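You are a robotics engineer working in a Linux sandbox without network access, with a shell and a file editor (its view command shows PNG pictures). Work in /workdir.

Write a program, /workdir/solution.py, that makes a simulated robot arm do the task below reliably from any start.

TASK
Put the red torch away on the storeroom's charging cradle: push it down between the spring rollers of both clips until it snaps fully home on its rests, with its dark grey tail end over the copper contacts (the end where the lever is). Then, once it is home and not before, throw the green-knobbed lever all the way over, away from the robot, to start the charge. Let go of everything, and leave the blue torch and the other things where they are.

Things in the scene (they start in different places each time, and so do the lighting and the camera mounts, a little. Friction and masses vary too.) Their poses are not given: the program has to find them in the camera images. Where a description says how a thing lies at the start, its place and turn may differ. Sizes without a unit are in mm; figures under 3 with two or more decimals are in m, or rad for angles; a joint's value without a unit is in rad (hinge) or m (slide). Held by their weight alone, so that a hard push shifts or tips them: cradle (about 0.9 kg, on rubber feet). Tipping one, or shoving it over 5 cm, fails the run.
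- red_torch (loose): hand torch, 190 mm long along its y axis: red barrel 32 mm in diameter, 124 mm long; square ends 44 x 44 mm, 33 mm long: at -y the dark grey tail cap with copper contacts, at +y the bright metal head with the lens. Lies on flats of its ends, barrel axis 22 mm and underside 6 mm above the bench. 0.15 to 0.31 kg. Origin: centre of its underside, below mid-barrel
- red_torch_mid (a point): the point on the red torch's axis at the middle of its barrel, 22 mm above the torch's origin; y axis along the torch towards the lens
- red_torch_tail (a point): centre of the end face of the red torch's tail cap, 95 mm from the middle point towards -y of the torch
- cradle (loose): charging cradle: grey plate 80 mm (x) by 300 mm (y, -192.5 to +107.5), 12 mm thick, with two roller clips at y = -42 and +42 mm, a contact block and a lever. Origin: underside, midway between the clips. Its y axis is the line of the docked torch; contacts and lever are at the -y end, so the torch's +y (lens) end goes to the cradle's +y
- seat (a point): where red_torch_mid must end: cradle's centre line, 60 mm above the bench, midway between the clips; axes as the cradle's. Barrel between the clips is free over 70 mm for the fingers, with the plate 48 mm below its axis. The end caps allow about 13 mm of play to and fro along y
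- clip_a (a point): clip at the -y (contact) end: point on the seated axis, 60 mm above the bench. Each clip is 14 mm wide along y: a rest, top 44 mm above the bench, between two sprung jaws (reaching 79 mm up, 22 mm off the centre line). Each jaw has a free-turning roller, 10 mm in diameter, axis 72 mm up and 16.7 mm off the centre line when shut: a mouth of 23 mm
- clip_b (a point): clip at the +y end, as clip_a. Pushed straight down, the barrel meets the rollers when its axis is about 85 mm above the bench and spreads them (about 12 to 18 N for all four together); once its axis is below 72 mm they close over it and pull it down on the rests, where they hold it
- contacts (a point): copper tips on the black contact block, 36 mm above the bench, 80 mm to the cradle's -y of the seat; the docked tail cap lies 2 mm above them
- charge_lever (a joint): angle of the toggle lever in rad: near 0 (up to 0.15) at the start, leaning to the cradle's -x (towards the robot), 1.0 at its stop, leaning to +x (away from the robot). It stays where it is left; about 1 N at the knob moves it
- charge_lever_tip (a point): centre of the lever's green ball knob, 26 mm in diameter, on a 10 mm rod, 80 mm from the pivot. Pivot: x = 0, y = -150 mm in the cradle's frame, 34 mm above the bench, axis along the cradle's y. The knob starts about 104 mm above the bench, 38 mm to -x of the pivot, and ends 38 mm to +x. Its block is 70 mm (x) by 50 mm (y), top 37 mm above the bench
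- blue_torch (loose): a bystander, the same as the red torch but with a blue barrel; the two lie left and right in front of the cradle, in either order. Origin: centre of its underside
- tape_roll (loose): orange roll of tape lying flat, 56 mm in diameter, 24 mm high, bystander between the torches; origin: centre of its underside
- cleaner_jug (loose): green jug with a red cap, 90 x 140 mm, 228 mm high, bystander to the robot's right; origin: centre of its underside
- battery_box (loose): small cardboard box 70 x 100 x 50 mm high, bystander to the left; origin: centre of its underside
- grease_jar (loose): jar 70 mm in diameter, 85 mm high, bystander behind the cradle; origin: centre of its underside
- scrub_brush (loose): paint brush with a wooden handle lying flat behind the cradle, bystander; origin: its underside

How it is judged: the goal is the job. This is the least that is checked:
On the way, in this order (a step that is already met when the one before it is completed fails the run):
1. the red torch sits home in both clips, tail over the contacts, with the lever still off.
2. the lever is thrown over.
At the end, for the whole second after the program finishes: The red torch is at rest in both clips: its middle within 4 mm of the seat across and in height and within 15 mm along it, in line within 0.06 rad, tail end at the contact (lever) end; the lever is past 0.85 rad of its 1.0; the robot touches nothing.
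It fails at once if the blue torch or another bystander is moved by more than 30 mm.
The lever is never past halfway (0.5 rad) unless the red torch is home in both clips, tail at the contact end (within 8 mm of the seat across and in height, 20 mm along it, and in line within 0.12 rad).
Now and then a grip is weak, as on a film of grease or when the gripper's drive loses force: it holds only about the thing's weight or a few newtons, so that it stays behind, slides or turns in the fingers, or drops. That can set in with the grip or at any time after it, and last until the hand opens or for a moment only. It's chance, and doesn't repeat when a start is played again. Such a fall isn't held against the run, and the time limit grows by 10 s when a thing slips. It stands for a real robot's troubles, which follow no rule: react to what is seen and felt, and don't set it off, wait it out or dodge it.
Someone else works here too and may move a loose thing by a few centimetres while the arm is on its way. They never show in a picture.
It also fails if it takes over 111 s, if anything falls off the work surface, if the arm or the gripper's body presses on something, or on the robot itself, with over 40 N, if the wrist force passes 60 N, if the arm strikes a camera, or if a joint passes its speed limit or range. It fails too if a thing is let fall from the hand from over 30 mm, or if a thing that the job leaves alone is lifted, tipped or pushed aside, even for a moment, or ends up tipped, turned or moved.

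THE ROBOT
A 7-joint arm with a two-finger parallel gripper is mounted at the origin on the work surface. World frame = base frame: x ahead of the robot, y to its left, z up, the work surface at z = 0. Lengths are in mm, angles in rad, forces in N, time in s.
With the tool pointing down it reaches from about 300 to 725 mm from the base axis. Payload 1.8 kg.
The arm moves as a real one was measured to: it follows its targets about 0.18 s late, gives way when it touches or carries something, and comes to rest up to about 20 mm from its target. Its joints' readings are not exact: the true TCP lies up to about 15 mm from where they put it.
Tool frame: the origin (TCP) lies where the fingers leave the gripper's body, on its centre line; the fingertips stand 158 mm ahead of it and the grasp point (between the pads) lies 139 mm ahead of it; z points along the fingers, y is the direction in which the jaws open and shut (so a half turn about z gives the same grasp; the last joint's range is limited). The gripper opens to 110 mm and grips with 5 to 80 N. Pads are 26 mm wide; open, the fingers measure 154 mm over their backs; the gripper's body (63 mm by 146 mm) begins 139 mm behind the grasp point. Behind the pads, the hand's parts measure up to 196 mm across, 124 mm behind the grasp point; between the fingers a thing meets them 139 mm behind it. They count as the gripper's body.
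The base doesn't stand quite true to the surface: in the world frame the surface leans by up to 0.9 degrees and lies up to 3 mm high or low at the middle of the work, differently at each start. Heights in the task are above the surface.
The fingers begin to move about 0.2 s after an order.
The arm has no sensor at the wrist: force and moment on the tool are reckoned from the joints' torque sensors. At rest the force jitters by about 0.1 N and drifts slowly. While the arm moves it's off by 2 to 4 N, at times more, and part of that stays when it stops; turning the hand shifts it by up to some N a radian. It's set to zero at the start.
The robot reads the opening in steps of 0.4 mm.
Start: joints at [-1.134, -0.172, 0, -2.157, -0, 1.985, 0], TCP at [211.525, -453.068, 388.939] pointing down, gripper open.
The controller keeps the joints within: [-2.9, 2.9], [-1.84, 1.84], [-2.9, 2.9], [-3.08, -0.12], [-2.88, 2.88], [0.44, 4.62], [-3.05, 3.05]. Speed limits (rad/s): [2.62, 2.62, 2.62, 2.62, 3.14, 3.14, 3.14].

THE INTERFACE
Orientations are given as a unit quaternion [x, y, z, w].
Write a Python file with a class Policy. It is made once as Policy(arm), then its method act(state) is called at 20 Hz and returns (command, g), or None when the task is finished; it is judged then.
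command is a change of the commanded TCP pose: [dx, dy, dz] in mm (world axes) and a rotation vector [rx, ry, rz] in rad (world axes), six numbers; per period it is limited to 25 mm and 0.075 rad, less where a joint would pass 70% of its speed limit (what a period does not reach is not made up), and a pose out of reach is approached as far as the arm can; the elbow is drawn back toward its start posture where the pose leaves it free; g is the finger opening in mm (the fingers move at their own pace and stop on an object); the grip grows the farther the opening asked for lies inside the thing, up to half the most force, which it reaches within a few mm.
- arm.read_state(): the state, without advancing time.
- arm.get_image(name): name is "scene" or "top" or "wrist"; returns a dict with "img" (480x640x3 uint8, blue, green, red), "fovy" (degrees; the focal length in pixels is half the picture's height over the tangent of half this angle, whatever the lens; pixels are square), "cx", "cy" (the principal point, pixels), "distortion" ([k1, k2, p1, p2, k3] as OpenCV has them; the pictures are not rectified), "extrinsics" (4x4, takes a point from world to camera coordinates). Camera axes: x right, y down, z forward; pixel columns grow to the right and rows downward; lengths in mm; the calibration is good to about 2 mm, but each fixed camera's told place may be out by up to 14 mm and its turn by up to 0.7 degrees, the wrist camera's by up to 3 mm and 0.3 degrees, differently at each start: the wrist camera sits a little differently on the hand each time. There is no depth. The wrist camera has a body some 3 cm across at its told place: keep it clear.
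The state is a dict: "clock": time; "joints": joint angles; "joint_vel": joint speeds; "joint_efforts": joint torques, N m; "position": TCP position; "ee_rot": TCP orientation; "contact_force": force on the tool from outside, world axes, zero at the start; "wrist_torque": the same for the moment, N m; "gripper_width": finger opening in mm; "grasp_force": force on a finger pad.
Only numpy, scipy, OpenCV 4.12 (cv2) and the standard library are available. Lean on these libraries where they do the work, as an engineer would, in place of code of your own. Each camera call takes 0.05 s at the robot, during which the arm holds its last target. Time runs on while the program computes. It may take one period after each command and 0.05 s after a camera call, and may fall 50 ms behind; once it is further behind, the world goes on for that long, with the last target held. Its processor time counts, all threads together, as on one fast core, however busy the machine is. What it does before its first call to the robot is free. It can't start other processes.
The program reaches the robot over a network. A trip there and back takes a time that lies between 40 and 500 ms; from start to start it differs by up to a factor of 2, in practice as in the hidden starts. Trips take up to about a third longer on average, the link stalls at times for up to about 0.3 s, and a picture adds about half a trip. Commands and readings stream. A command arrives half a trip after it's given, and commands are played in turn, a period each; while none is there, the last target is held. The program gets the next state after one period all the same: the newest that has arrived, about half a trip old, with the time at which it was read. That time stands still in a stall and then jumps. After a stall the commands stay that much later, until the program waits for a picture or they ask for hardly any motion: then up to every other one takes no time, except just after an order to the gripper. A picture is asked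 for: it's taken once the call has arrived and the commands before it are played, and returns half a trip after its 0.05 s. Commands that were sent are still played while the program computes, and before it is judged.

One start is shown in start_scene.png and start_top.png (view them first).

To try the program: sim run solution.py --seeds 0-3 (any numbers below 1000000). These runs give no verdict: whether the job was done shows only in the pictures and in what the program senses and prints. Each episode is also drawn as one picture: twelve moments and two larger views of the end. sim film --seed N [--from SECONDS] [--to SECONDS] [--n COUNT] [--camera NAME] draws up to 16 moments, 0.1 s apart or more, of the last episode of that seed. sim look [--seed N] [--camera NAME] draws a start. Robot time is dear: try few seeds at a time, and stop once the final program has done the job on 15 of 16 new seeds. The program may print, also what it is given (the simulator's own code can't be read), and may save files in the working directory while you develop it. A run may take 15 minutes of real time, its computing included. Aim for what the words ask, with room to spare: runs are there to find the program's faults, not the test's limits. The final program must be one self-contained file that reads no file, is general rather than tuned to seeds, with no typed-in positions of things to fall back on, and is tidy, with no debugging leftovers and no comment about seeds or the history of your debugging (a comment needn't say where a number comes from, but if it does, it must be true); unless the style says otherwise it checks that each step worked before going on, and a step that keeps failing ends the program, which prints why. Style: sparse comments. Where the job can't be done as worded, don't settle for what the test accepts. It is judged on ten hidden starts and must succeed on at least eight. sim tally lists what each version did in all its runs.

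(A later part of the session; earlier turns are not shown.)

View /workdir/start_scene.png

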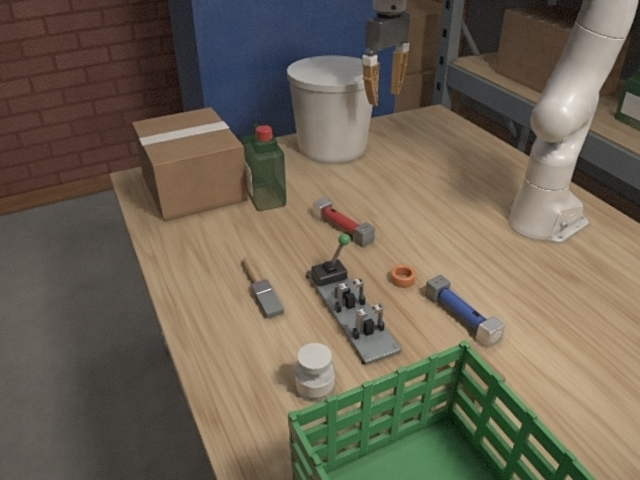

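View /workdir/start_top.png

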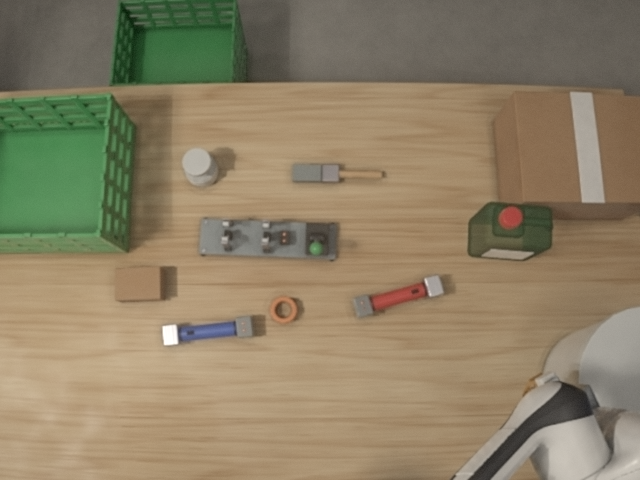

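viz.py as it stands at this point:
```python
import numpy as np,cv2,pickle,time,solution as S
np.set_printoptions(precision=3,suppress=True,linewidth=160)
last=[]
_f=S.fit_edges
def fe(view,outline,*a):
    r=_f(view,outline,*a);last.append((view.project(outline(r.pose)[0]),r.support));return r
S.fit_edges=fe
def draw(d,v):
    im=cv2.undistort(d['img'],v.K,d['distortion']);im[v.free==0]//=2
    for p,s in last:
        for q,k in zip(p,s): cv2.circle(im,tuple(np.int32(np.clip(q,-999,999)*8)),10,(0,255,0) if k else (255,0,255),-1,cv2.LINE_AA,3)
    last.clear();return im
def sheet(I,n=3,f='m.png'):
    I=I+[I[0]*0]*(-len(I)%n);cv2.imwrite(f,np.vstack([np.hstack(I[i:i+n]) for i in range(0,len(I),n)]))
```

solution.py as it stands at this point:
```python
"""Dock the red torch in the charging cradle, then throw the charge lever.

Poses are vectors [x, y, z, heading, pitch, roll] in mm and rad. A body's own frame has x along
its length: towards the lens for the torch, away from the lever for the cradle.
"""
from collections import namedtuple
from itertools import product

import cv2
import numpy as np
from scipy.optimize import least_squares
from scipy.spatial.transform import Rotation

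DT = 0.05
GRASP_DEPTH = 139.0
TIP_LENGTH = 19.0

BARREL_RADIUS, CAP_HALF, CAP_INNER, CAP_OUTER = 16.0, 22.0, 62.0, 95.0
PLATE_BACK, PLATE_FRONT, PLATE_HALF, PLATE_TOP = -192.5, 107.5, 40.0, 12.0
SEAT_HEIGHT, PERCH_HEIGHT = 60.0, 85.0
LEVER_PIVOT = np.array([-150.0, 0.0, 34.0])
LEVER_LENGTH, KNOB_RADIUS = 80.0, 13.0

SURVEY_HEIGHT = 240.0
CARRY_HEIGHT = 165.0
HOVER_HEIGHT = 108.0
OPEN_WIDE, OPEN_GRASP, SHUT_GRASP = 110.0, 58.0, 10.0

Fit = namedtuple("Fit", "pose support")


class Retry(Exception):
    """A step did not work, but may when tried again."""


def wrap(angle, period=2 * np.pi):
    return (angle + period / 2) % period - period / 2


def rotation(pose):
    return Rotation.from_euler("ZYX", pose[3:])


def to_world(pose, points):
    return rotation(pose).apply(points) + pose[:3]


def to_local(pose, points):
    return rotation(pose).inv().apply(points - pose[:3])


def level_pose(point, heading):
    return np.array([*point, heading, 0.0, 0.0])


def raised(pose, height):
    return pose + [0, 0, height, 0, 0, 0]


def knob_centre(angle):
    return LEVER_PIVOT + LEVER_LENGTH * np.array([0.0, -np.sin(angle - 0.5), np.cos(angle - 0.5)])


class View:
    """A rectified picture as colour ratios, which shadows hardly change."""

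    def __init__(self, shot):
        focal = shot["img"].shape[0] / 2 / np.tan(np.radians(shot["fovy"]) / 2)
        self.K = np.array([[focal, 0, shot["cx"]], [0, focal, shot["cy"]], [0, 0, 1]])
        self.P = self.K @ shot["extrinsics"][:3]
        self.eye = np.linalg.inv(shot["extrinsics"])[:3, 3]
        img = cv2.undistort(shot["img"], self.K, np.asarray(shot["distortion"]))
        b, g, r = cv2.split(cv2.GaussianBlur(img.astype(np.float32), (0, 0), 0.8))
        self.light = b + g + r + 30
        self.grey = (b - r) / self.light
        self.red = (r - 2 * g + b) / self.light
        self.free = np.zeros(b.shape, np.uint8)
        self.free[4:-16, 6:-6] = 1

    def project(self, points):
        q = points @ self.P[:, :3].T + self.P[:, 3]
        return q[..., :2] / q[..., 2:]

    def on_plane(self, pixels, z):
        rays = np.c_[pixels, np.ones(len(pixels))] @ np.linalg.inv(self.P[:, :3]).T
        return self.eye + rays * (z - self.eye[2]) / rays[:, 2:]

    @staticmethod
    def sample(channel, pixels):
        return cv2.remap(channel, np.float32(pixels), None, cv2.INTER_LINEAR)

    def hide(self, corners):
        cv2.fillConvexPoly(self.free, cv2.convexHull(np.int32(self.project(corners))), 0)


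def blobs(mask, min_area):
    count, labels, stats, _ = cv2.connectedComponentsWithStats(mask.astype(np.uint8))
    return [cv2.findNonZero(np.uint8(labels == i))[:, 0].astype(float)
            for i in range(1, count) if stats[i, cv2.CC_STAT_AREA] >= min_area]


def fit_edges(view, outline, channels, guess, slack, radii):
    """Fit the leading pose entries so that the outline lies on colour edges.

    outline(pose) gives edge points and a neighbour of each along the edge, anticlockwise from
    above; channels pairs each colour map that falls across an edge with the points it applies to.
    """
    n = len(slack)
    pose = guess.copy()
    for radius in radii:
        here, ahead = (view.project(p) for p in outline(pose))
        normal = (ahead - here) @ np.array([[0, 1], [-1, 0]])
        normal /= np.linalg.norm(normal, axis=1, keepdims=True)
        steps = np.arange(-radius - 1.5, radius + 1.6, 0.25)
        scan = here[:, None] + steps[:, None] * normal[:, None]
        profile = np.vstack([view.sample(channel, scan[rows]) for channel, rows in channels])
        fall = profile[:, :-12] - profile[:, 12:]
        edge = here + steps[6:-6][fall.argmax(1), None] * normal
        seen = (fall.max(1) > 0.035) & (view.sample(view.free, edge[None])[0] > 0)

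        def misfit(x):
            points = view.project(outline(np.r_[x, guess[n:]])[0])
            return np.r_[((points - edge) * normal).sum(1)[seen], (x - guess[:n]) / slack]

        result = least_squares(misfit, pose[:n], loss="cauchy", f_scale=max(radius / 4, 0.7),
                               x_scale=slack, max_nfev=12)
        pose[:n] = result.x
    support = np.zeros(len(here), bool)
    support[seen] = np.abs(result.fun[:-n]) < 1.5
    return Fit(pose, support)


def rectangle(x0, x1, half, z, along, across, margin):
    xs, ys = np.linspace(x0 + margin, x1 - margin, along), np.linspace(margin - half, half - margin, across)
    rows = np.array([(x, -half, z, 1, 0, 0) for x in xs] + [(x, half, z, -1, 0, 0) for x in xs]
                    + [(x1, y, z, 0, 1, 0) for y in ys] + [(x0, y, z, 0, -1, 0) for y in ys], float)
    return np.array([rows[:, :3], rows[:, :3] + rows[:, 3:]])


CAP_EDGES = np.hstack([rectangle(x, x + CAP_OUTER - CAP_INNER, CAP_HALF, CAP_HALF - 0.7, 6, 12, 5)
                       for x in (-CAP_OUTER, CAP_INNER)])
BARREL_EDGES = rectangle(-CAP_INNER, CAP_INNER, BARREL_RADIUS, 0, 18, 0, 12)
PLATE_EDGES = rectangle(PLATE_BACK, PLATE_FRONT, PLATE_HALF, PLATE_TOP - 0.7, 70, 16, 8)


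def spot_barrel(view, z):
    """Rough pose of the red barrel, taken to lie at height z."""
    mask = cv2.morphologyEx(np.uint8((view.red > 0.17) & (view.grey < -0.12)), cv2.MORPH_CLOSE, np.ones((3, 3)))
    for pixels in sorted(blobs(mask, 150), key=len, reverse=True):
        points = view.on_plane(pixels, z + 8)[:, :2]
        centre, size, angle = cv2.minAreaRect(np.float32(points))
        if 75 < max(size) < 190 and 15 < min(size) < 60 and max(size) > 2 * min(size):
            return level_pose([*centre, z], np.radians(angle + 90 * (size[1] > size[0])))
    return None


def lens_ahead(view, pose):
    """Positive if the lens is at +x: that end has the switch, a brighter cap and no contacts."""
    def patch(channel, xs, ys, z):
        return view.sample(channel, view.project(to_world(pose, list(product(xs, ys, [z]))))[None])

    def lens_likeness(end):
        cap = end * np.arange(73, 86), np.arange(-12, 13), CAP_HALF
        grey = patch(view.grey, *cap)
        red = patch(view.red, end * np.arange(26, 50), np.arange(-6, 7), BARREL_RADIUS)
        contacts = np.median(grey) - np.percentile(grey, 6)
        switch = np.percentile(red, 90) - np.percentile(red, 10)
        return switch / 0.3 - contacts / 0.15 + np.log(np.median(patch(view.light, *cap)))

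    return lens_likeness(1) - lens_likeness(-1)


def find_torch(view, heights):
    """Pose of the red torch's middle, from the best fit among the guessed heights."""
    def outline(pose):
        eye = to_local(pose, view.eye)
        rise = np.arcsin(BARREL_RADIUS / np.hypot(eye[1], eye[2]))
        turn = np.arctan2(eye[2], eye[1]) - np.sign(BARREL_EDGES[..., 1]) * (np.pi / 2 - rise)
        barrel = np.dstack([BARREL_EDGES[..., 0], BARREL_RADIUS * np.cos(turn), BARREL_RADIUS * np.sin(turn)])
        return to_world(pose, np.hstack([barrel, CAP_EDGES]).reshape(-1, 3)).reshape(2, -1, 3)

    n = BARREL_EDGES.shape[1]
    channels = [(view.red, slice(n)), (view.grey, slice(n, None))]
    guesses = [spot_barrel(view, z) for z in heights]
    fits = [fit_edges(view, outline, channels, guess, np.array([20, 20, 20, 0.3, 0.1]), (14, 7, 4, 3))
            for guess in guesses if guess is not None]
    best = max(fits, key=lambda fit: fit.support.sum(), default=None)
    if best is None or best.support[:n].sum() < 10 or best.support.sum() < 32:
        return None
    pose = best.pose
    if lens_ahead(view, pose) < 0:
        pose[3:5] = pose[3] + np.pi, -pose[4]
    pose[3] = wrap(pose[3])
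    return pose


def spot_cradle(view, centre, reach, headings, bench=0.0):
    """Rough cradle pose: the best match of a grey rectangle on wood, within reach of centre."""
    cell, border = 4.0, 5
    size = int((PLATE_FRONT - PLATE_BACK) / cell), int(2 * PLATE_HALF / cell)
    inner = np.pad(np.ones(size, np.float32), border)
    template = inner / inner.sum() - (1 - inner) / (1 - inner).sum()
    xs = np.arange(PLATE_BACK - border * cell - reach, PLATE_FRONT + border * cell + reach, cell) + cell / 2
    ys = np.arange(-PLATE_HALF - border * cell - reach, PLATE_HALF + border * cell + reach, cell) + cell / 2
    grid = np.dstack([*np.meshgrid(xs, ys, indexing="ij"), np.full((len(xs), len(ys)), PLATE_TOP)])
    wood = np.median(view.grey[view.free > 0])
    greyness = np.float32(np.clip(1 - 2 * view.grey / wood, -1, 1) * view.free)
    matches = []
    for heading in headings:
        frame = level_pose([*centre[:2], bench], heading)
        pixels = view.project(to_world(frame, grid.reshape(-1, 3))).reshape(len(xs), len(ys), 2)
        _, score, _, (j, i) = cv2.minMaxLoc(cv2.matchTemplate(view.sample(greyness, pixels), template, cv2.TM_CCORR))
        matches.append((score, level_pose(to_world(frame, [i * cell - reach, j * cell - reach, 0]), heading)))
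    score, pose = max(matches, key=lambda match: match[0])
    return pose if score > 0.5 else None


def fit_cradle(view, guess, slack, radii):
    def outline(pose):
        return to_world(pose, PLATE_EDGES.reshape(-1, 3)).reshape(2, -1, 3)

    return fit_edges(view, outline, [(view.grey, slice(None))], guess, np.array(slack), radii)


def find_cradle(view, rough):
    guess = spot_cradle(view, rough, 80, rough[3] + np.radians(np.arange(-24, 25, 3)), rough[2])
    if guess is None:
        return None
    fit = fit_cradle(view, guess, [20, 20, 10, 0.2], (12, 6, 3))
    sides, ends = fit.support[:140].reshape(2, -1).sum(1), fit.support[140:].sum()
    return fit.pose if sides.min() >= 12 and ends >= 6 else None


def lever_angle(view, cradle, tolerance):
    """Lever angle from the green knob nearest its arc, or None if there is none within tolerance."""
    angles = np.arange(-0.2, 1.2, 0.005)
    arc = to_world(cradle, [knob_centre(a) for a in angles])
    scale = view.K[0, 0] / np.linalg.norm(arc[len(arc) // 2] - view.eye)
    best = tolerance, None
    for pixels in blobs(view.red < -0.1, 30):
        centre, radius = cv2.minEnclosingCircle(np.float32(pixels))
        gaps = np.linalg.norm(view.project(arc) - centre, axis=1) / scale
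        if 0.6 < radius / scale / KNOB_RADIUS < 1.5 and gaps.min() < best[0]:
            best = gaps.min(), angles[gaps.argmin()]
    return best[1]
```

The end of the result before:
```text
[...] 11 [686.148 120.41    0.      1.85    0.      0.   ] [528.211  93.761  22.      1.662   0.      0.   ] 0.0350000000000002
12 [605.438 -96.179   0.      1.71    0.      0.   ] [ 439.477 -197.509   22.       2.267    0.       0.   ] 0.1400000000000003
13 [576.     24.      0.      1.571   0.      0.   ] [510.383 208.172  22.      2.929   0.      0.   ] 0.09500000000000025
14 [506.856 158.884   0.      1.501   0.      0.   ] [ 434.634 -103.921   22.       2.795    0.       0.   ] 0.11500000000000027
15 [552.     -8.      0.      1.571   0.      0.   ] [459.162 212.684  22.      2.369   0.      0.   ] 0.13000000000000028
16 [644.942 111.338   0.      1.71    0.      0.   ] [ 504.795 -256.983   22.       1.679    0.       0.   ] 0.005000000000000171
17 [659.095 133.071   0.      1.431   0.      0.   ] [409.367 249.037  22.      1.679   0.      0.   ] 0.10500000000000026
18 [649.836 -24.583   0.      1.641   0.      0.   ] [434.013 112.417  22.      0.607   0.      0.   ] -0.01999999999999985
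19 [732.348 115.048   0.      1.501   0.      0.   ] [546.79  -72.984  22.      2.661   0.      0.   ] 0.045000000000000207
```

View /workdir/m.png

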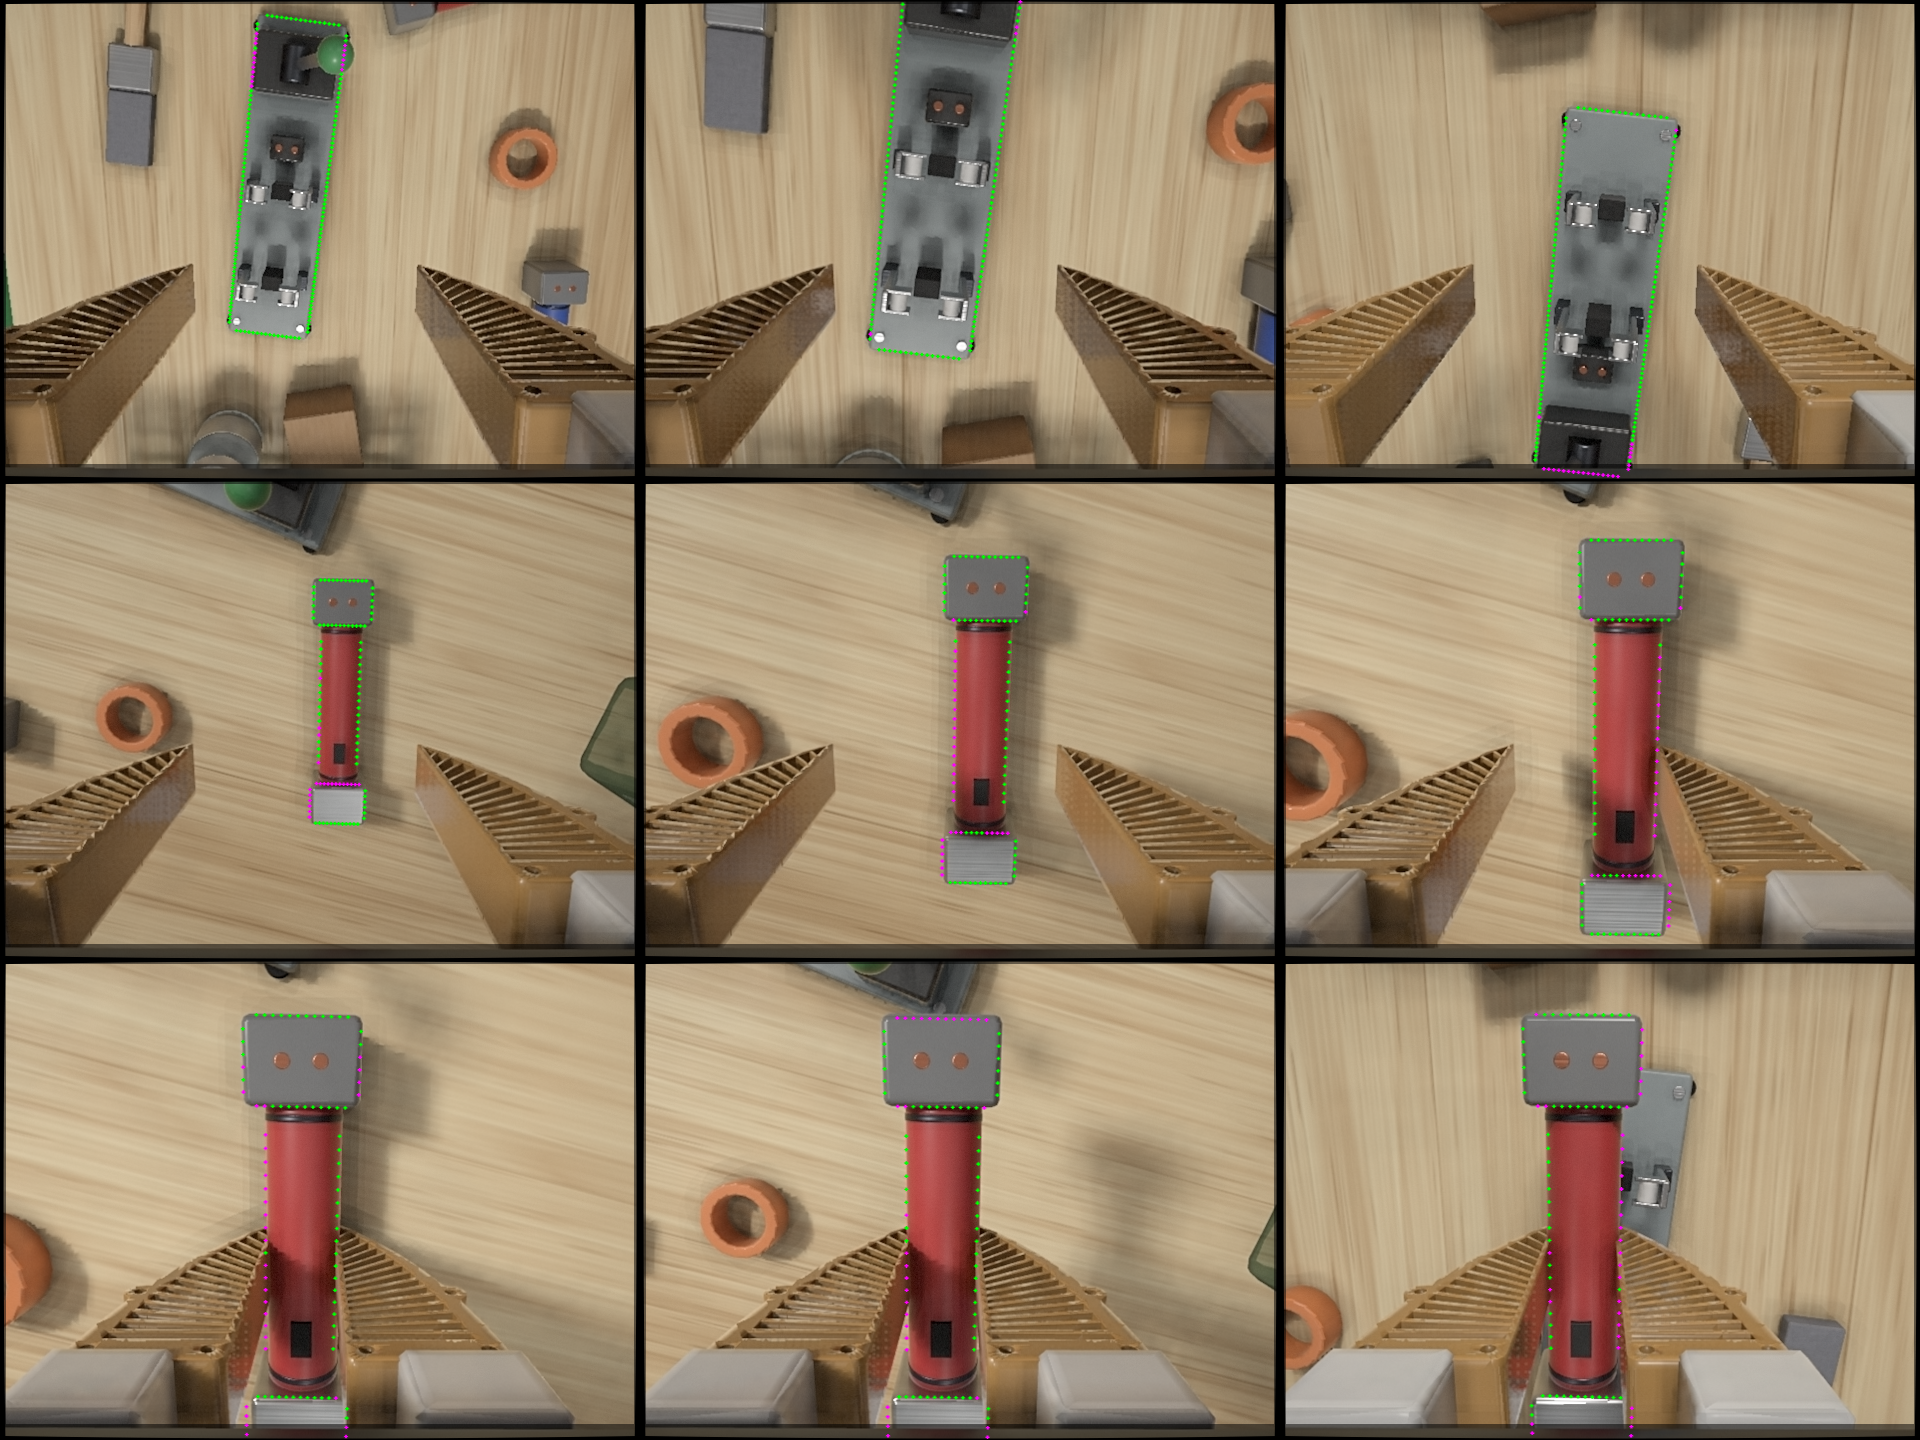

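```bash
cd /workdir; cat > t2.py <<'E'
from viz import *
log,ims=pickle.load(open('d/p1.pkl','rb'))
for rb in (14.5,15,15.5):
 for ins in (0.5,1,1.5):
  S.CAP_EDGES=np.hstack([S.rectangle(x+ins, x + 33-ins, 22-ins, 21.7, 6, 12, 5) for x in (-95,62)])
  S.BARREL_RADIUS=rb
  o=[]
  for i,z in ((5,22),(6,22),(10,22),(13,22),(14,142),(16,116)):
    v=S.View(ims[i]);p=S.find_torch(v,[z]);st=ims[i]['st'];Rr=S.Rotation.from_quat(st['ee_rot'])
    q=Rr.inv().apply(p[:3]-st['position'])
    o.append('%5.1f %5.1f %6.3f %3d |'%(q[1],p[2] if i<13 else q[2],p[4],last[-1][1].sum()))
  print(rb,ins,*o)
E
python3 t2.py
```

```text
14.5 0.5  22.9  17.6 -0.014 104 |  20.5  20.4  0.015  96 |  20.2  20.9  0.018  90 |   0.2 138.5  0.026  66 |   0.3 137.8  0.047  57 |   0.3 138.2  0.031  61 |
14.5 1  22.8  21.0  0.012 105 |  20.4  23.4  0.042  95 |  20.0  24.2  0.048  91 |   0.3 136.9  0.066  77 |   0.3 135.8  0.090  63 |   0.3 135.6  0.085  72 |
14.5 1.5  22.6  26.6  0.057  96 |  20.2  26.5  0.061  87 |  20.0  25.0  0.045  85 |   0.2 134.6  0.109  75 |   0.3 135.7  0.093  61 |   0.3 133.7  0.120  67 |
15 0.5  22.9  16.5 -0.029 104 |  20.5  19.6  0.006  99 |  20.2  20.5  0.013  98 |  -0.0 138.9  0.022  75 |  -0.1 138.0  0.042  63 |   0.1 138.2  0.034  68 |
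15 1  22.9  19.2 -0.006 108 |  20.4  21.0  0.011  93 |  20.2  21.7  0.015  88 |   0.1 137.4  0.058  79 |  -0.1 139.6  0.042  71 |   0.2 138.3  0.030  68 |
15 1.5  22.7  23.4  0.027  97 |  20.3  24.0  0.030  84 |  20.0  23.7  0.028  85 |   0.3 135.5  0.094  81 |  -0.0 138.7  0.072  71 |   0.3 137.1  0.058  67 |
15.5 0.5  23.0  15.8 -0.038 104 |  20.4  18.7 -0.004  97 |  20.4  19.8  0.005  95 |  -0.2 139.2  0.016  70 |  -0.2 141.4 -0.003  62 |   0.1 139.9 -0.011  62 |
15.5 1  22.9  17.9 -0.021 108 |  20.5  19.9 -0.004  93 |  20.3  20.5 -0.001  85 |   0.4 137.2  0.062  62 |  -0.2 140.9  0.027  67 |   0.5 138.6  0.024  57 |
15.5 1.5  22.8  21.1  0.001  95 |  20.2  23.5  0.025  74 |  19.9  24.0  0.032  66 |   0.6 135.1  0.101  61 |  -0.2 139.7  0.061  64 |   0.7 137.2  0.057  55 |
```

```bash
cd /workdir; python3 - <<'E'
s=open('solution.py').read()
s=s.replace('''CAP_EDGES = np.hstack([rectangle(x, x + CAP_OUTER - CAP_INNER, CAP_HALF, CAP_HALF - 0.7, 6, 12, 5)
                       for x in (-CAP_OUTER, CAP_INNER)])
BARREL_EDGES = rectangle(-CAP_INNER, CAP_INNER, BARREL_RADIUS, 0, 18, 0, 12)
''','''# Glossy rims mirror the bench, so the colour edges lie a little inside the true outlines.
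RIM, RED_RADIUS = 0.6, BARREL_RADIUS - 1
CAP_EDGES = np.hstack([rectangle(x0 + RIM, x1 - RIM, CAP_HALF - RIM, CAP_HALF - RIM / 2, 6, 12, 5)
                       for x0, x1 in ((-CAP_OUTER, -CAP_INNER), (CAP_INNER, CAP_OUTER))])
BARREL_EDGES = rectangle(-CAP_INNER, CAP_INNER, RED_RADIUS, 0, 18, 0, 12)
''')
s=s.replace("np.arcsin(BARREL_RADIUS /","np.arcsin(RED_RADIUS /").replace("BARREL_RADIUS * np.cos(turn), BARREL_RADIUS * np.sin(turn)","RED_RADIUS * np.cos(turn), RED_RADIUS * np.sin(turn)")
s+='''

def axis_gap(a, b):
    """Turn from heading b to heading a, for things that are the same after a half turn."""
    return wrap(a - b, np.pi)


def lies_in_clips(torch, cradle):
    along, across, height = to_local(cradle, torch[:3])
    return (abs(along) < 15 and abs(across) < 6 and SEAT_HEIGHT - 15 < height < PERCH_HEIGHT + 15
            and abs(wrap(torch[3] - cradle[3])) < 0.1)


def is_home(torch, cradle):
    return lies_in_clips(torch, cradle) and torch[2] - cradle[2] < SEAT_HEIGHT + 8 and abs(torch[4]) < 0.15


class Hand:
    """Moves the grasp point. Its frame has z up and x towards the wrist camera.

    The methods that take time are generators of commands, one per period.
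    """

    FLIP = Rotation.from_euler("x", np.pi)

    def __init__(self, arm, state):
        self.arm, self.state = arm, state
        self.opening = OPEN_WIDE
        self.holding = False
        self.command = np.zeros(6)
        self.command = self.pose()
        self.trim = np.zeros(6)

    def pose(self):
        tool = Rotation.from_quat(self.state["ee_rot"])
        pose = np.r_[self.state["position"] + tool.apply([0, 0, GRASP_DEPTH]), (tool * self.FLIP).as_euler("ZYX")]
        pose[3] = self.command[3] + wrap(pose[3] - self.command[3])
        return pose

    def force(self):
        return np.array(self.state["contact_force"])

    def send(self, pose):
        if self.holding and self.state["gripper_width"] < 20:
            self.holding = False
            raise Retry("the torch slipped out of the fingers")
        shift = to_world(pose, [0, 0, GRASP_DEPTH]) - to_world(self.command, [0, 0, GRASP_DEPTH])
        turn = (rotation(pose) * rotation(self.command).inv()).as_rotvec()
        self.command = pose
        return np.r_[shift, turn]

    def wait(self, seconds, until=lambda: False):
        for _ in range(round(seconds / DT)):
            if until():
                return
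            yield self.send(self.command)

    def move(self, goal, speed=300.0, until=lambda: False):
        start = self.command
        span = goal + self.trim - start
        seconds = 1.5 * max(np.linalg.norm(span[:3]) / speed, np.linalg.norm(span[3:]) / 1.3, 0.25)
        for u in np.linspace(0, 1, int(seconds / DT) + 2)[1:]:
            if until():
                return
            yield self.send(start + span * u * u * (3 - 2 * u))

    def rise(self, height):
        if self.pose()[2] < height - 10:
            goal = self.command - self.trim
            goal[2] = height
            yield from self.move(goal, 200)

    def descend(self, goal, speed, until):
        """Go straight down, steering out the sideways sag of the arm."""
        while self.command[2] > goal[2] + self.trim[2] and not until():
            step = np.r_[0.6 * DT * (goal - self.pose())[:2], -speed * DT, 0, 0, 0]
            yield self.send(self.command + step)

    def come_to_rest(self):
        """A picture is only taken once all commands are played, so the state is current after it."""
        yield from self.wait(0.4)
        shot = self.arm.get_image("wrist")
        self.state = self.arm.read_state()
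        return shot

    def look(self):
        """Take a wrist view at rest, and note how far the arm stands from its target."""
        view = View((yield from self.come_to_rest()))
        pose, half = self.pose(), self.state["gripper_width"] / 2
        self.trim = self.command - pose
        for side in (-1, 1):
            tip = product((-16, 16), (side * (half - 2), side * (half + 6)), [-TIP_LENGTH])
            root = product((-20, 20), (side * (half - 2), side * (half + 40)), [100])
            view.hide(to_world(pose, [*tip, *root]))
        return view

    def relax(self):
        """Take the push off, so that the arm does not spring forward when it comes free."""
        yield from self.come_to_rest()
        goal = self.command - self.trim
        goal[:3] = self.pose()[:3]
        yield from self.move(goal, 80)

    def release(self):
        self.holding = False
        self.opening = OPEN_GRASP
        yield from self.wait(2.5, lambda: self.state["gripper_width"] > OPEN_GRASP - 8)


class Policy:
    def __init__(self, arm):
        self.arm = arm
        self.hand = None
        self.cradle = None
        self.centre_offset = 0.0
        self.steps = self.run()

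    def act(self, state):
        self.hand = self.hand or Hand(self.arm, state)
        self.hand.state = state
        command = next(self.steps, None)
        return None if command is None else (command, self.hand.opening)

    def run(self):
        try:
            view = View(self.arm.get_image("top"))
            self.cradle = self.first_sight_of_cradle(view)
            self.torch = spot_barrel(view, CAP_HALF)
            yield from self.persist(self.dock_torch, 5)
            yield from self.persist(self.throw_lever, 3)
            print("Done: the torch is home and the lever is thrown.")
        except Retry as problem:
            print(f"Giving up: {problem}.")
        yield from self.hand.wait(0.3)

    def persist(self, step, tries):
        for left in reversed(range(tries)):
            try:
                return (yield from step())
            except Retry as problem:
                if not left:
                    raise
                print(f"Trying again: {problem}.")

    def first_sight_of_cradle(self, view):
        middle = view.on_plane(view.K[None, :2, 2], 0)[0]
        cradle = spot_cradle(view, middle, 380, np.radians(np.arange(50, 131, 5)))
        if cradle is None:
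            raise Retry("the cradle is not in sight")
        return cradle

    def over_cradle(self, along, across, height):
        """Hand pose in the cradle's frame, keeping the hand's nearer way round."""
        heading = self.hand.command[3] + axis_gap(self.cradle[3], self.hand.command[3])
        return level_pose(to_world(self.cradle, [along, across, height]), heading)

    def dock_torch(self):
        hand = self.hand
        rough, self.torch = self.torch, None
        if rough is None:
            rough = yield from self.search_torch()
        torch = yield from self.survey_torch(rough)
        if np.linalg.norm(torch[:2] - self.cradle[:2]) > 70 or not lies_in_clips(torch, (yield from self.inspect())[1]):
            origin = yield from self.grasp(torch)
            try:
                yield from self.insert()
            except Retry:
                if hand.holding:
                    yield from self.put_back(origin)
                raise
        for _ in range(3):
            torch, cradle = yield from self.inspect()
            if is_home(torch, cradle):
                return
            if not lies_in_clips(torch, cradle):
                break
            yield from self.press_home(torch)
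        self.torch = torch
        raise Retry("the torch is not home in the clips")

    def search_torch(self):
        hand = self.hand
        yield from hand.rise(SURVEY_HEIGHT)
        hand.opening = OPEN_WIDE
        for _ in range(2):
            rough = spot_barrel((yield from hand.look()), CAP_HALF)
            for name in ("top", "scene"):
                if rough is None:
                    rough = spot_barrel(View(self.arm.get_image(name)), CAP_HALF)
            if rough is not None:
                return rough
            here = hand.pose()
            drawn_in = here[:2] * 330 / np.linalg.norm(here[:2])
            yield from hand.move(level_pose([*drawn_in, SURVEY_HEIGHT + 60], here[3]))
        raise Retry("the red torch is not in sight")

    def survey_torch(self, rough):
        hand = self.hand
        yield from hand.rise(CARRY_HEIGHT)
        hand.opening = OPEN_WIDE
        bearing = np.arctan2(rough[1], rough[0])
        yield from hand.move(level_pose([*rough[:2], SURVEY_HEIGHT - 20], bearing + axis_gap(rough[3], bearing)))
        return (yield from self.see_torch((CAP_HALF, SEAT_HEIGHT, PERCH_HEIGHT)))

    def see_torch(self, heights):
        for _ in range(2):
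            torch = find_torch((yield from self.hand.look()), heights)
            if torch is not None:
                return torch
        raise Retry("the wrist camera cannot make out the red torch")

    def grip_pose(self, torch):
        heading = self.hand.command[3] + axis_gap(torch[3], self.hand.command[3])
        pitch = torch[4] * np.cos(heading - torch[3]) if abs(torch[4]) > 0.15 else 0.0
        return np.array([*torch[:2], torch[2] + 3, heading, pitch, 0.0])

    def grasp(self, torch):
        """Grip the middle of the barrel, looking again at each stage as the torch may be moved."""
        hand = self.hand
        hand.opening = OPEN_GRASP
        for _ in range(5):
            above = raised(self.grip_pose(torch), 65)
            yield from hand.move(above, 200)
            torch = yield from self.see_torch([torch[2]])
            grip = self.grip_pose(torch)
            if np.linalg.norm((grip - hand.pose())[:2]) > 8 or abs(grip[3] - hand.pose()[3]) > 0.1:
                continue
            rest = hand.force()
            yield from hand.move(raised(grip, 50), 100)
            yield from hand.move(grip, 60, lambda: (hand.force() - rest)[2] > 12)
            torch = yield from self.see_torch([torch[2]])
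            grip = self.grip_pose(torch)
            along, across, height = to_local(hand.pose(), grip[:3])
            if abs(along) < 10 and abs(across) < 9 and height > -10:
                break
            yield from hand.rise(above[2])
        else:
            raise Retry("the fingers cannot get round the barrel")
        yield from hand.move(grip, 40)
        hand.opening = SHUT_GRASP
        yield from hand.wait(2.0, lambda: hand.state["grasp_force"] > 30)
        yield from hand.wait(0.2)
        if not 24 < hand.state["gripper_width"] < 37 or hand.state["grasp_force"] < 15:
            yield from hand.release()
            self.torch = torch
            raise Retry("the grip on the barrel is not firm")
        hand.holding = True
        return grip

    def put_back(self, origin):
        hand = self.hand
        if np.linalg.norm((hand.pose() - origin)[:2]) > 15:
            yield from hand.rise(CARRY_HEIGHT)
            yield from hand.move(np.r_[origin[:2], CARRY_HEIGHT, origin[3:]], 200)
        rest = hand.force()
        yield from hand.move(raised(origin, -6), 70, lambda: (hand.force() - rest)[2] > 18)
        yield from hand.relax()
        yield from hand.release()
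        self.torch = origin

    def look_past_torch(self):
        """A wrist view with the held torch masked out, and that torch's pose."""
        hand = self.hand
        view = yield from hand.look()
        torch = find_torch(view, [hand.pose()[2]])
        if torch is None:
            raise Retry("the torch is not seen square in the fingers")
        along, across, height = to_local(hand.pose(), torch[:3])
        if abs(along) > 16 or abs(height) > 15 or abs(torch[4]) > 0.2:
            raise Retry("the torch has shifted in the fingers")
        self.centre_offset = across
        cap, barrel = (-CAP_HALF - 2, CAP_HALF + 2), (-BARREL_RADIUS - 2, BARREL_RADIUS + 2)
        view.hide(to_world(torch, list(product((-CAP_INNER, CAP_INNER), barrel, (-5, 5)))))
        for end in (-1, 1):
            view.hide(to_world(torch, list(product((end * (CAP_INNER - 2), end * (CAP_OUTER + 2)), cap, cap))))
        return view, torch

    def insert(self):
        hand = self.hand
        yield from hand.rise(CARRY_HEIGHT)
        _, torch = yield from self.look_past_torch()
        lens_first = np.cos(torch[3] - hand.pose()[3]) > 0
        for _ in range(3):
            beside = self.over_cradle(0 if lens_first else -85, 100, CARRY_HEIGHT)
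            beside[3] = self.cradle[3] - (0 if lens_first else np.pi)
            yield from hand.rise(CARRY_HEIGHT)
            yield from hand.move(beside, 250)
            view, torch = yield from self.look_past_torch()
            cradle = find_cradle(view, self.cradle)
            if cradle is None:
                continue
            self.cradle = cradle
            seat = yield from self.line_up(torch)
            if seat is not None and (yield from self.push_down(seat)):
                yield from hand.release()
                return
        raise Retry("the torch cannot be lined up with the clips")

    def seat_pose(self, torch):
        """The hand pose that puts the held torch on the seat."""
        here = self.hand.pose()
        seat = level_pose(to_world(self.cradle, [0, 0, SEAT_HEIGHT]), here[3] + wrap(self.cradle[3] - torch[3]))
        seat[:3] = to_world(seat, -to_local(here, torch[:3]))
        return seat

    def line_up(self, torch):
        """Hover over the rollers until torch and plate agree in one picture."""
        hand = self.hand
        seat = self.seat_pose(torch)
        yield from hand.move(raised(seat, CARRY_HEIGHT - SEAT_HEIGHT), 200)
        for _ in range(4):
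            yield from hand.move(raised(seat, HOVER_HEIGHT - SEAT_HEIGHT), 120)
            view, torch = yield from self.look_past_torch()
            fit = fit_cradle(view, self.cradle, [5, 1, 1, 0.02], (10, 5, 3))
            if fit.support[:140].reshape(2, -1).sum(1).min() < 5:
                return None
            self.cradle = fit.pose
            seat = self.seat_pose(torch)
            along, across, _ = to_local(self.cradle, torch[:3])
            turn = wrap(torch[3] - self.cradle[3])
            if abs(along) < 5 and abs(across) < 3 and abs(turn) < 0.035:
                yield from hand.move(raised(seat, HOVER_HEIGHT - SEAT_HEIGHT - 6), 60)
                return seat
        return None

    def push_down(self, seat):
        """Push until the rests bear the push. False if something is met above the rollers."""
        hand = self.hand
        rest = hand.force()

        def stopped():
            push, above = (hand.force() - rest)[2], hand.pose()[2] - seat[2]
            return push > (9 if above < 8 or above > 33 else 30) or above < -10

        yield from hand.descend(raised(seat, -70), 18, stopped)
        yield from hand.relax()
        return hand.pose()[2] - seat[2] < 31

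    def inspect(self):
        """Poses of torch and cradle from one picture taken with the hand open."""
        hand = self.hand
        yield from hand.rise(CARRY_HEIGHT)
        hand.opening = OPEN_WIDE
        yield from hand.move(self.over_cradle(-30, 0, SURVEY_HEIGHT))
        for _ in range(2):
            self.view = yield from hand.look()
            cradle = find_cradle(self.view, self.cradle)
            torch = find_torch(self.view, (SEAT_HEIGHT, PERCH_HEIGHT, CAP_HALF))
            if cradle is not None and torch is not None:
                self.cradle = cradle
                return torch, cradle
        raise Retry("the torch is not seen on the cradle")

    def press_home(self, torch):
        """Press on the barrel with the fingertips a little apart, which needs no grip."""
        hand = self.hand
        hand.opening = 10.0
        on_top = BARREL_RADIUS + TIP_LENGTH
        along, across, height = to_local(self.cradle, torch[:3])
        above = self.over_cradle(along, across, height + on_top + 22)
        yield from hand.move(above, 150)
        yield from hand.look()
        yield from hand.move(raised(above, -8), 60)
        yield from self.push_down(self.over_cradle(along, across, SEAT_HEIGHT + on_top))

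    def throw_lever(self):
        """Push the knob over with the back of the shut fingers, just to its stop: the cradle tips easily."""
        hand = self.hand
        along, start, height = knob_centre(lever_angle(self.view, self.cradle, 15) or 0.0)
        stand_off, height = KNOB_RADIUS + 5.0, knob_centre(0)[2] + 4
        behind = self.over_cradle(along, start + stand_off + 18, height)
        finish = self.over_cradle(along, knob_centre(1)[1] + stand_off, height)
        finish[:3] = to_world(finish, [0, -self.centre_offset, 0])
        outward = rotation(self.cradle).apply([0, -1, 0])
        hand.opening = 0.0
        yield from hand.move(raised(behind, 60))
        yield from hand.move(behind, 120)
        yield from hand.look()
        goal = finish - np.r_[4 * outward, 0, 0, 0]
        for _ in range(3):
            yield from hand.move(goal, 70)
            yield from hand.come_to_rest()
            short = (finish - hand.pose())[:3] @ outward
            if short < 1:
                break
            goal[:3] += short * outward
        yield from hand.move(goal - np.r_[20 * outward, 0, 0, 0], 100)
        torch, cradle = yield from self.inspect()
        angle = lever_angle(self.view, cradle, 15)
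        if angle is None or angle < 0.93:
            raise Retry("the lever is not seen at its stop")
        if not is_home(torch, cradle):
            raise Retry("the torch has come out of the clips")
'''
open('solution.py','w').write(s)
E
cat > mkdev.py <<'E'
import sys
s=open('solution.py').read()
s+='''
import pickle,time,zlib
np.set_printoptions(precision=2,suppress=True,linewidth=200)
_P=Policy;_ft=find_torch;_fc=fit_cradle;_la=lever_angle;_fe=fit_edges
REC={'ims':[],'log':[]};CUR=[None]
def where():
    g=CUR[0].steps;n=[]
    while g is not None: n.append(g.gi_code.co_name);g=g.gi_yieldfrom
    return n
def T(): return '%5.1f'%CUR[0].hand.state['clock']
def fit_edges(view,outline,*a):
    r=_fe(view,outline,*a);REC['ims'][-1]['fits'].append((view.project(outline(r.pose)[0]),r.support));REC['ims'][-1]['free']=view.free;return r
def find_torch(v,h):
    p=_ft(v,h);H=CUR[0].hand
    print(T(),'#%d torch'%(len(REC['ims'])-1),p if p is None else (p[:5],'hand',to_local(H.pose(),p[:3]),'cr',to_local(CUR[0].cradle,p[:3]),round(float(lens_ahead(v,p)),1)).__repr__().replace('array',''),[int(f[1].sum()) for f in REC['ims'][-1]['fits']]);return p
def fit_cradle(*a):
    f=_fc(*a);print(T(),'   cradle',f.pose[:3],round(f.pose[3],3),f.support[:70].sum(),f.support[70:140].sum(),f.support[140:].sum());return f
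def lever_angle(*a):
    r=_la(*a);print(T(),'   lever',r);return r
class Arm:
    def __init__(s,a): s.a=a
    def read_state(s): return s.a.read_state()
    def get_image(s,n):
        d=s.a.get_image(n);REC['ims'].append(dict(d,name=n,st=s.a.read_state(),fits=[],cradle=CUR[0].cradle))
        if len(REC['ims'])==1: REC['id']=int(time.time()*10)%10000000;print('rec',REC['id'])
        pickle.dump(REC,open('d/r%d.pkl'%REC['id'],'wb')) if len(REC['ims'])%100==0 else 0
        return d
class Policy(_P):
    def __init__(s,arm): super().__init__(Arm(arm));CUR[0]=s
    def act(s,st):
        r=super().act(st)
        if r is not None: REC['log'].append((st,s.hand.command.copy(),s.hand.pose(),s.hand.opening,where(),s.cradle))
        else: pickle.dump(REC,open('d/r%d.pkl'%REC['id'],'wb'))
        return r
'''
if len(sys.argv)>1: s+=open(sys.argv[1]).read()
open('dev.py','w').write(s)
E
cat > show.py <<'E'
import sys,pickle,cv2,numpy as np,solution as S
from viz import sheet
np.set_printoptions(precision=1,suppress=True,linewidth=200)
R=pickle.load(open(f'd/r{sys.argv[1]}.pkl','rb'))
if sys.argv[2]=='log':
    t0,t1,k=map(float,sys.argv[3:6])
    for st,c,p,g,w,cr in [l for l in R['log'] if t0<l[0]['clock']<t1][::int(k)]:
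        print('%.2f'%st['clock'],'cmd',S.to_local(cr,c[:3]),'at',S.to_local(cr,p[:3]),np.degrees([S.axis_gap(p[3],cr[3]),*p[4:]]),'F',st['contact_force'],'%.1f %.1f'%(st['gripper_width'],st['grasp_force']),w[-2:])
else:
    I=[]
    for i,d in enumerate(R['ims']):
        if (sys.argv[2]=='all' and not d['fits']) or (sys.argv[2]!='all' and str(i) not in sys.argv[2:]): continue
        v=S.View(d);im=cv2.undistort(d['img'],v.K,d['distortion'])
        if 'free' in d: m=d['free']==0;im[m]=im[m]*.7
        for p,s in d['fits']:
            for q,k in zip(p,s): cv2.circle(im,tuple(np.int32(np.clip(q,-999,999)*8)),10,(0,255,0) if k else (255,0,255),-1,cv2.LINE_AA,3)
        cv2.putText(im,f"#{i} {d['st']['clock']:.1f}",(10,30),0,.8,(255,255,255),2);I.append(im)
    sheet(I)
E
python3 mkdev.py; sim run dev.py --seeds 2
```

```text
seed 2: stopped at 121.01 s: out of time (121.01 s, 0.64 s of it while the program computed)
  peaks (forces smoothed over 0.04 s; joint_speed as a share of its limit): {'wrist_N': 4.59, 'joint_speed': 0.51}; upsets: ['red_torch was moved 19 mm at 5.1 s']
  printed:
    rec 2189505
      4.1 #1 torch (([ 512.41, -155.28,   16.35,   -2.89,   -0.03]), 'hand', ([ -12.64,  -24.28, -201.03]), 'cr', ([-262.66,  176.25,   16.35]), 1.8) [106, 105, 105]
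      6.4 #2 torch (([ 529.98, -160.1 ,   19.53,   -2.89,    0.01]), 'hand', ([ 13.3 ,  -7.77, -64.1 ]), 'cr', ([-265.93,  158.33,   19.53]), 2.2) [100]
      8.1 #3 torch (([ 529.93, -160.26,   19.34,   -2.89,    0.01]), 'hand', ([  3.98,  -0.86, -70.73]), 'cr', ([-266.09,  158.36,   19.34]), 2.1) [101]
     11.0 #4 torch (([ 529.96, -158.73,   20.78,    0.25,   -0.02]), 'hand', ([-1.29,  3.21, -2.17]), 'cr', ([-264.57,  158.47,   20.78]), 0.1) [76]
     14.8 #5 torch (([ 532.73, -165.29,  149.63,   -2.89,    0.04]), 'hand', ([-3.09,  0.1 , -7.37]), 'cr', ([-270.87,  155.14,  149.63]), 1.0) [48]
     18.3 #6 torch (([599.21,  18.86, 156.39,   1.51,   0.02]), 'hand', ([-4.27, -0.15, -8.53]), 'cr', ([-81.62, 104.96, 156.39]), 0.7) [54]
     18.3    cradle [705.94  75.51   2.33] 1.454 25 16 16
     21.4 #7 torch None [36]
    Trying again: the torch is not seen square in the fingers.
     32.5 #9 torch (([ 525.56, -160.96,   15.48,   -2.92,   -0.03]), 'hand', ([ -13.6 ,    0.29, -210.66]), 'cr', ([-255.9 ,  151.56,   13.15]), 1.7) [107, 107, 106]
     34.9 #10 torch (([ 526.65, -156.76,   19.51,   -2.92,    0.  ]), 'hand', ([  9.07,  -2.95, -62.99]), 'cr', ([-251.61,  150.96,   17.18]), 2.2) [102]
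     37.8 #11 torch (([ 526.92, -155.15,   21.12,   -2.92,    0.03]), 'hand', ([ 1.11,  1.78, -4.35]), 'cr', ([-249.98,  150.88,   18.79]), 0.8) [78]
     41.6 #12 torch (([ 531.55, -155.25,  151.97,   -2.92,    0.05]), 'hand', ([-0.28, -0.11, -3.87]), 'cr', ([-249.53,  146.28,  149.64]), 1.0) [46]
     45.0 #13 torch (([591.09,   1.57, 163.19,   1.45,   0.01]), 'hand', ([-1.28, -0.23, -4.88]), 'cr', ([-86.84, 105.44, 160.86]), 0.6) [51]
     45.0    cradle [705.87  75.23   1.88] 1.453 24 30 16
     48.1 #14 torch None [35]
    Trying again: the torch is not seen square in the fingers.
     59.0 #16 torch (([ 525.69, -160.2 ,   16.51,   -2.95,   -0.02]), 'hand', ([ -13.87,   -3.43, -209.62]), 'cr', ([-254.9 ,  151.39,   14.63]), 1.6) [107, 107, 107]
     61.4 #17 torch (([ 526.36, -156.04,   19.77,   -2.95,    0.01]), 'hand', ([  8.18,  -3.77, -63.65]), 'cr', ([-250.69,  151.21,   17.89]), 2.1) [100]
     64.4 #18 torch (([ 526.72, -154.49,   21.32,   -2.95,    0.03]), 'hand', ([ 1.  ,  1.54, -4.51]), 'cr', ([-249.11,  151.03,   19.43]), 0.8) [81]
     68.1 #19 torch (([ 531.33, -155.37,  152.85,   -2.95,    0.05]), 'hand', ([-0.06,  0.05, -3.79]), 'cr', ([-249.44,  146.35,  150.97]), 1.1) [48]
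     71.6 #20 torch (([590.43,  -2.79, 162.1 ,   1.46,   0.02]), 'hand', ([-0.79, -0.26, -4.67]), 'cr', ([-90.99, 105.52, 160.21]), 0.7) [53]
     71.6    cradle [706.05  75.06   1.81] 1.452 24 28 16
     74.7 #21 torch None [34]
    Trying again: the torch is not seen square in the fingers.
     85.6 #23 torch (([ 525.5 , -157.6 ,   16.08,   -2.98,   -0.02]), 'hand', ([ -11.86,   -2.17, -210.13]), 'cr', ([-252.36,  151.8 ,   14.27]), 1.5) [108, 108, 108]
     88.0 #24 torch (([ 526.35, -153.29,   19.78,   -2.98,    0.01]), 'hand', ([  8.93,  -2.57, -63.29]), 'cr', ([-247.99,  151.46,   17.97]), 2.1) [103]
     90.9 #25 torch (([ 526.74, -151.82,   21.26,   -2.98,    0.03]), 'hand', ([ 0.94,  1.46, -4.52]), 'cr', ([-246.47,  151.25,   19.45]), 0.8) [79]
     94.8 #26 torch (([ 531.33, -151.15,  152.12,   -2.97,    0.04]), 'hand', ([-0.59,  0.02, -4.57]), 'cr', ([-245.27,  146.77,  150.31]), 0.9) [46]
     98.2 #27 torch (([590.43,  -2.16, 161.93,   1.45,   0.02]), 'hand', ([-1.21, -0.23, -4.72]), 'cr', ([-90.34, 105.68, 160.13]), 0.6) [50]
     98.2    cradle [705.91  74.99   1.73] 1.453 24 29 16
    101.3 #28 torch None [39]
    Trying again: the torch is not seen square in the fingers.
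    112.2 #30 torch (([ 525.63, -157.07,   16.61,   -3.01,   -0.02]), 'hand', ([ -14.12,   -4.75, -209.51]), 'cr', ([-251.58,  151.86,   14.88]), 1.6) [106, 106, 106]
    114.6 #31 torch (([ 526.19, -153.01,   19.87,   -3.01,    0.01]), 'hand', ([  8.2 ,  -3.59, -63.62]), 'cr', ([-247.48,  151.77,   18.15]), 2.1) [101]
    117.5 #32 torch (([ 526.39, -151.36,   20.59,   -3.01,    0.02]), 'hand', ([ 1.09,  2.41, -5.3 ]), 'cr', ([-245.83,  151.76,   18.86]), 0.7) [80]
seed 2 drawn, picture: /workdir/pics/film_4_2.png
1 run
```

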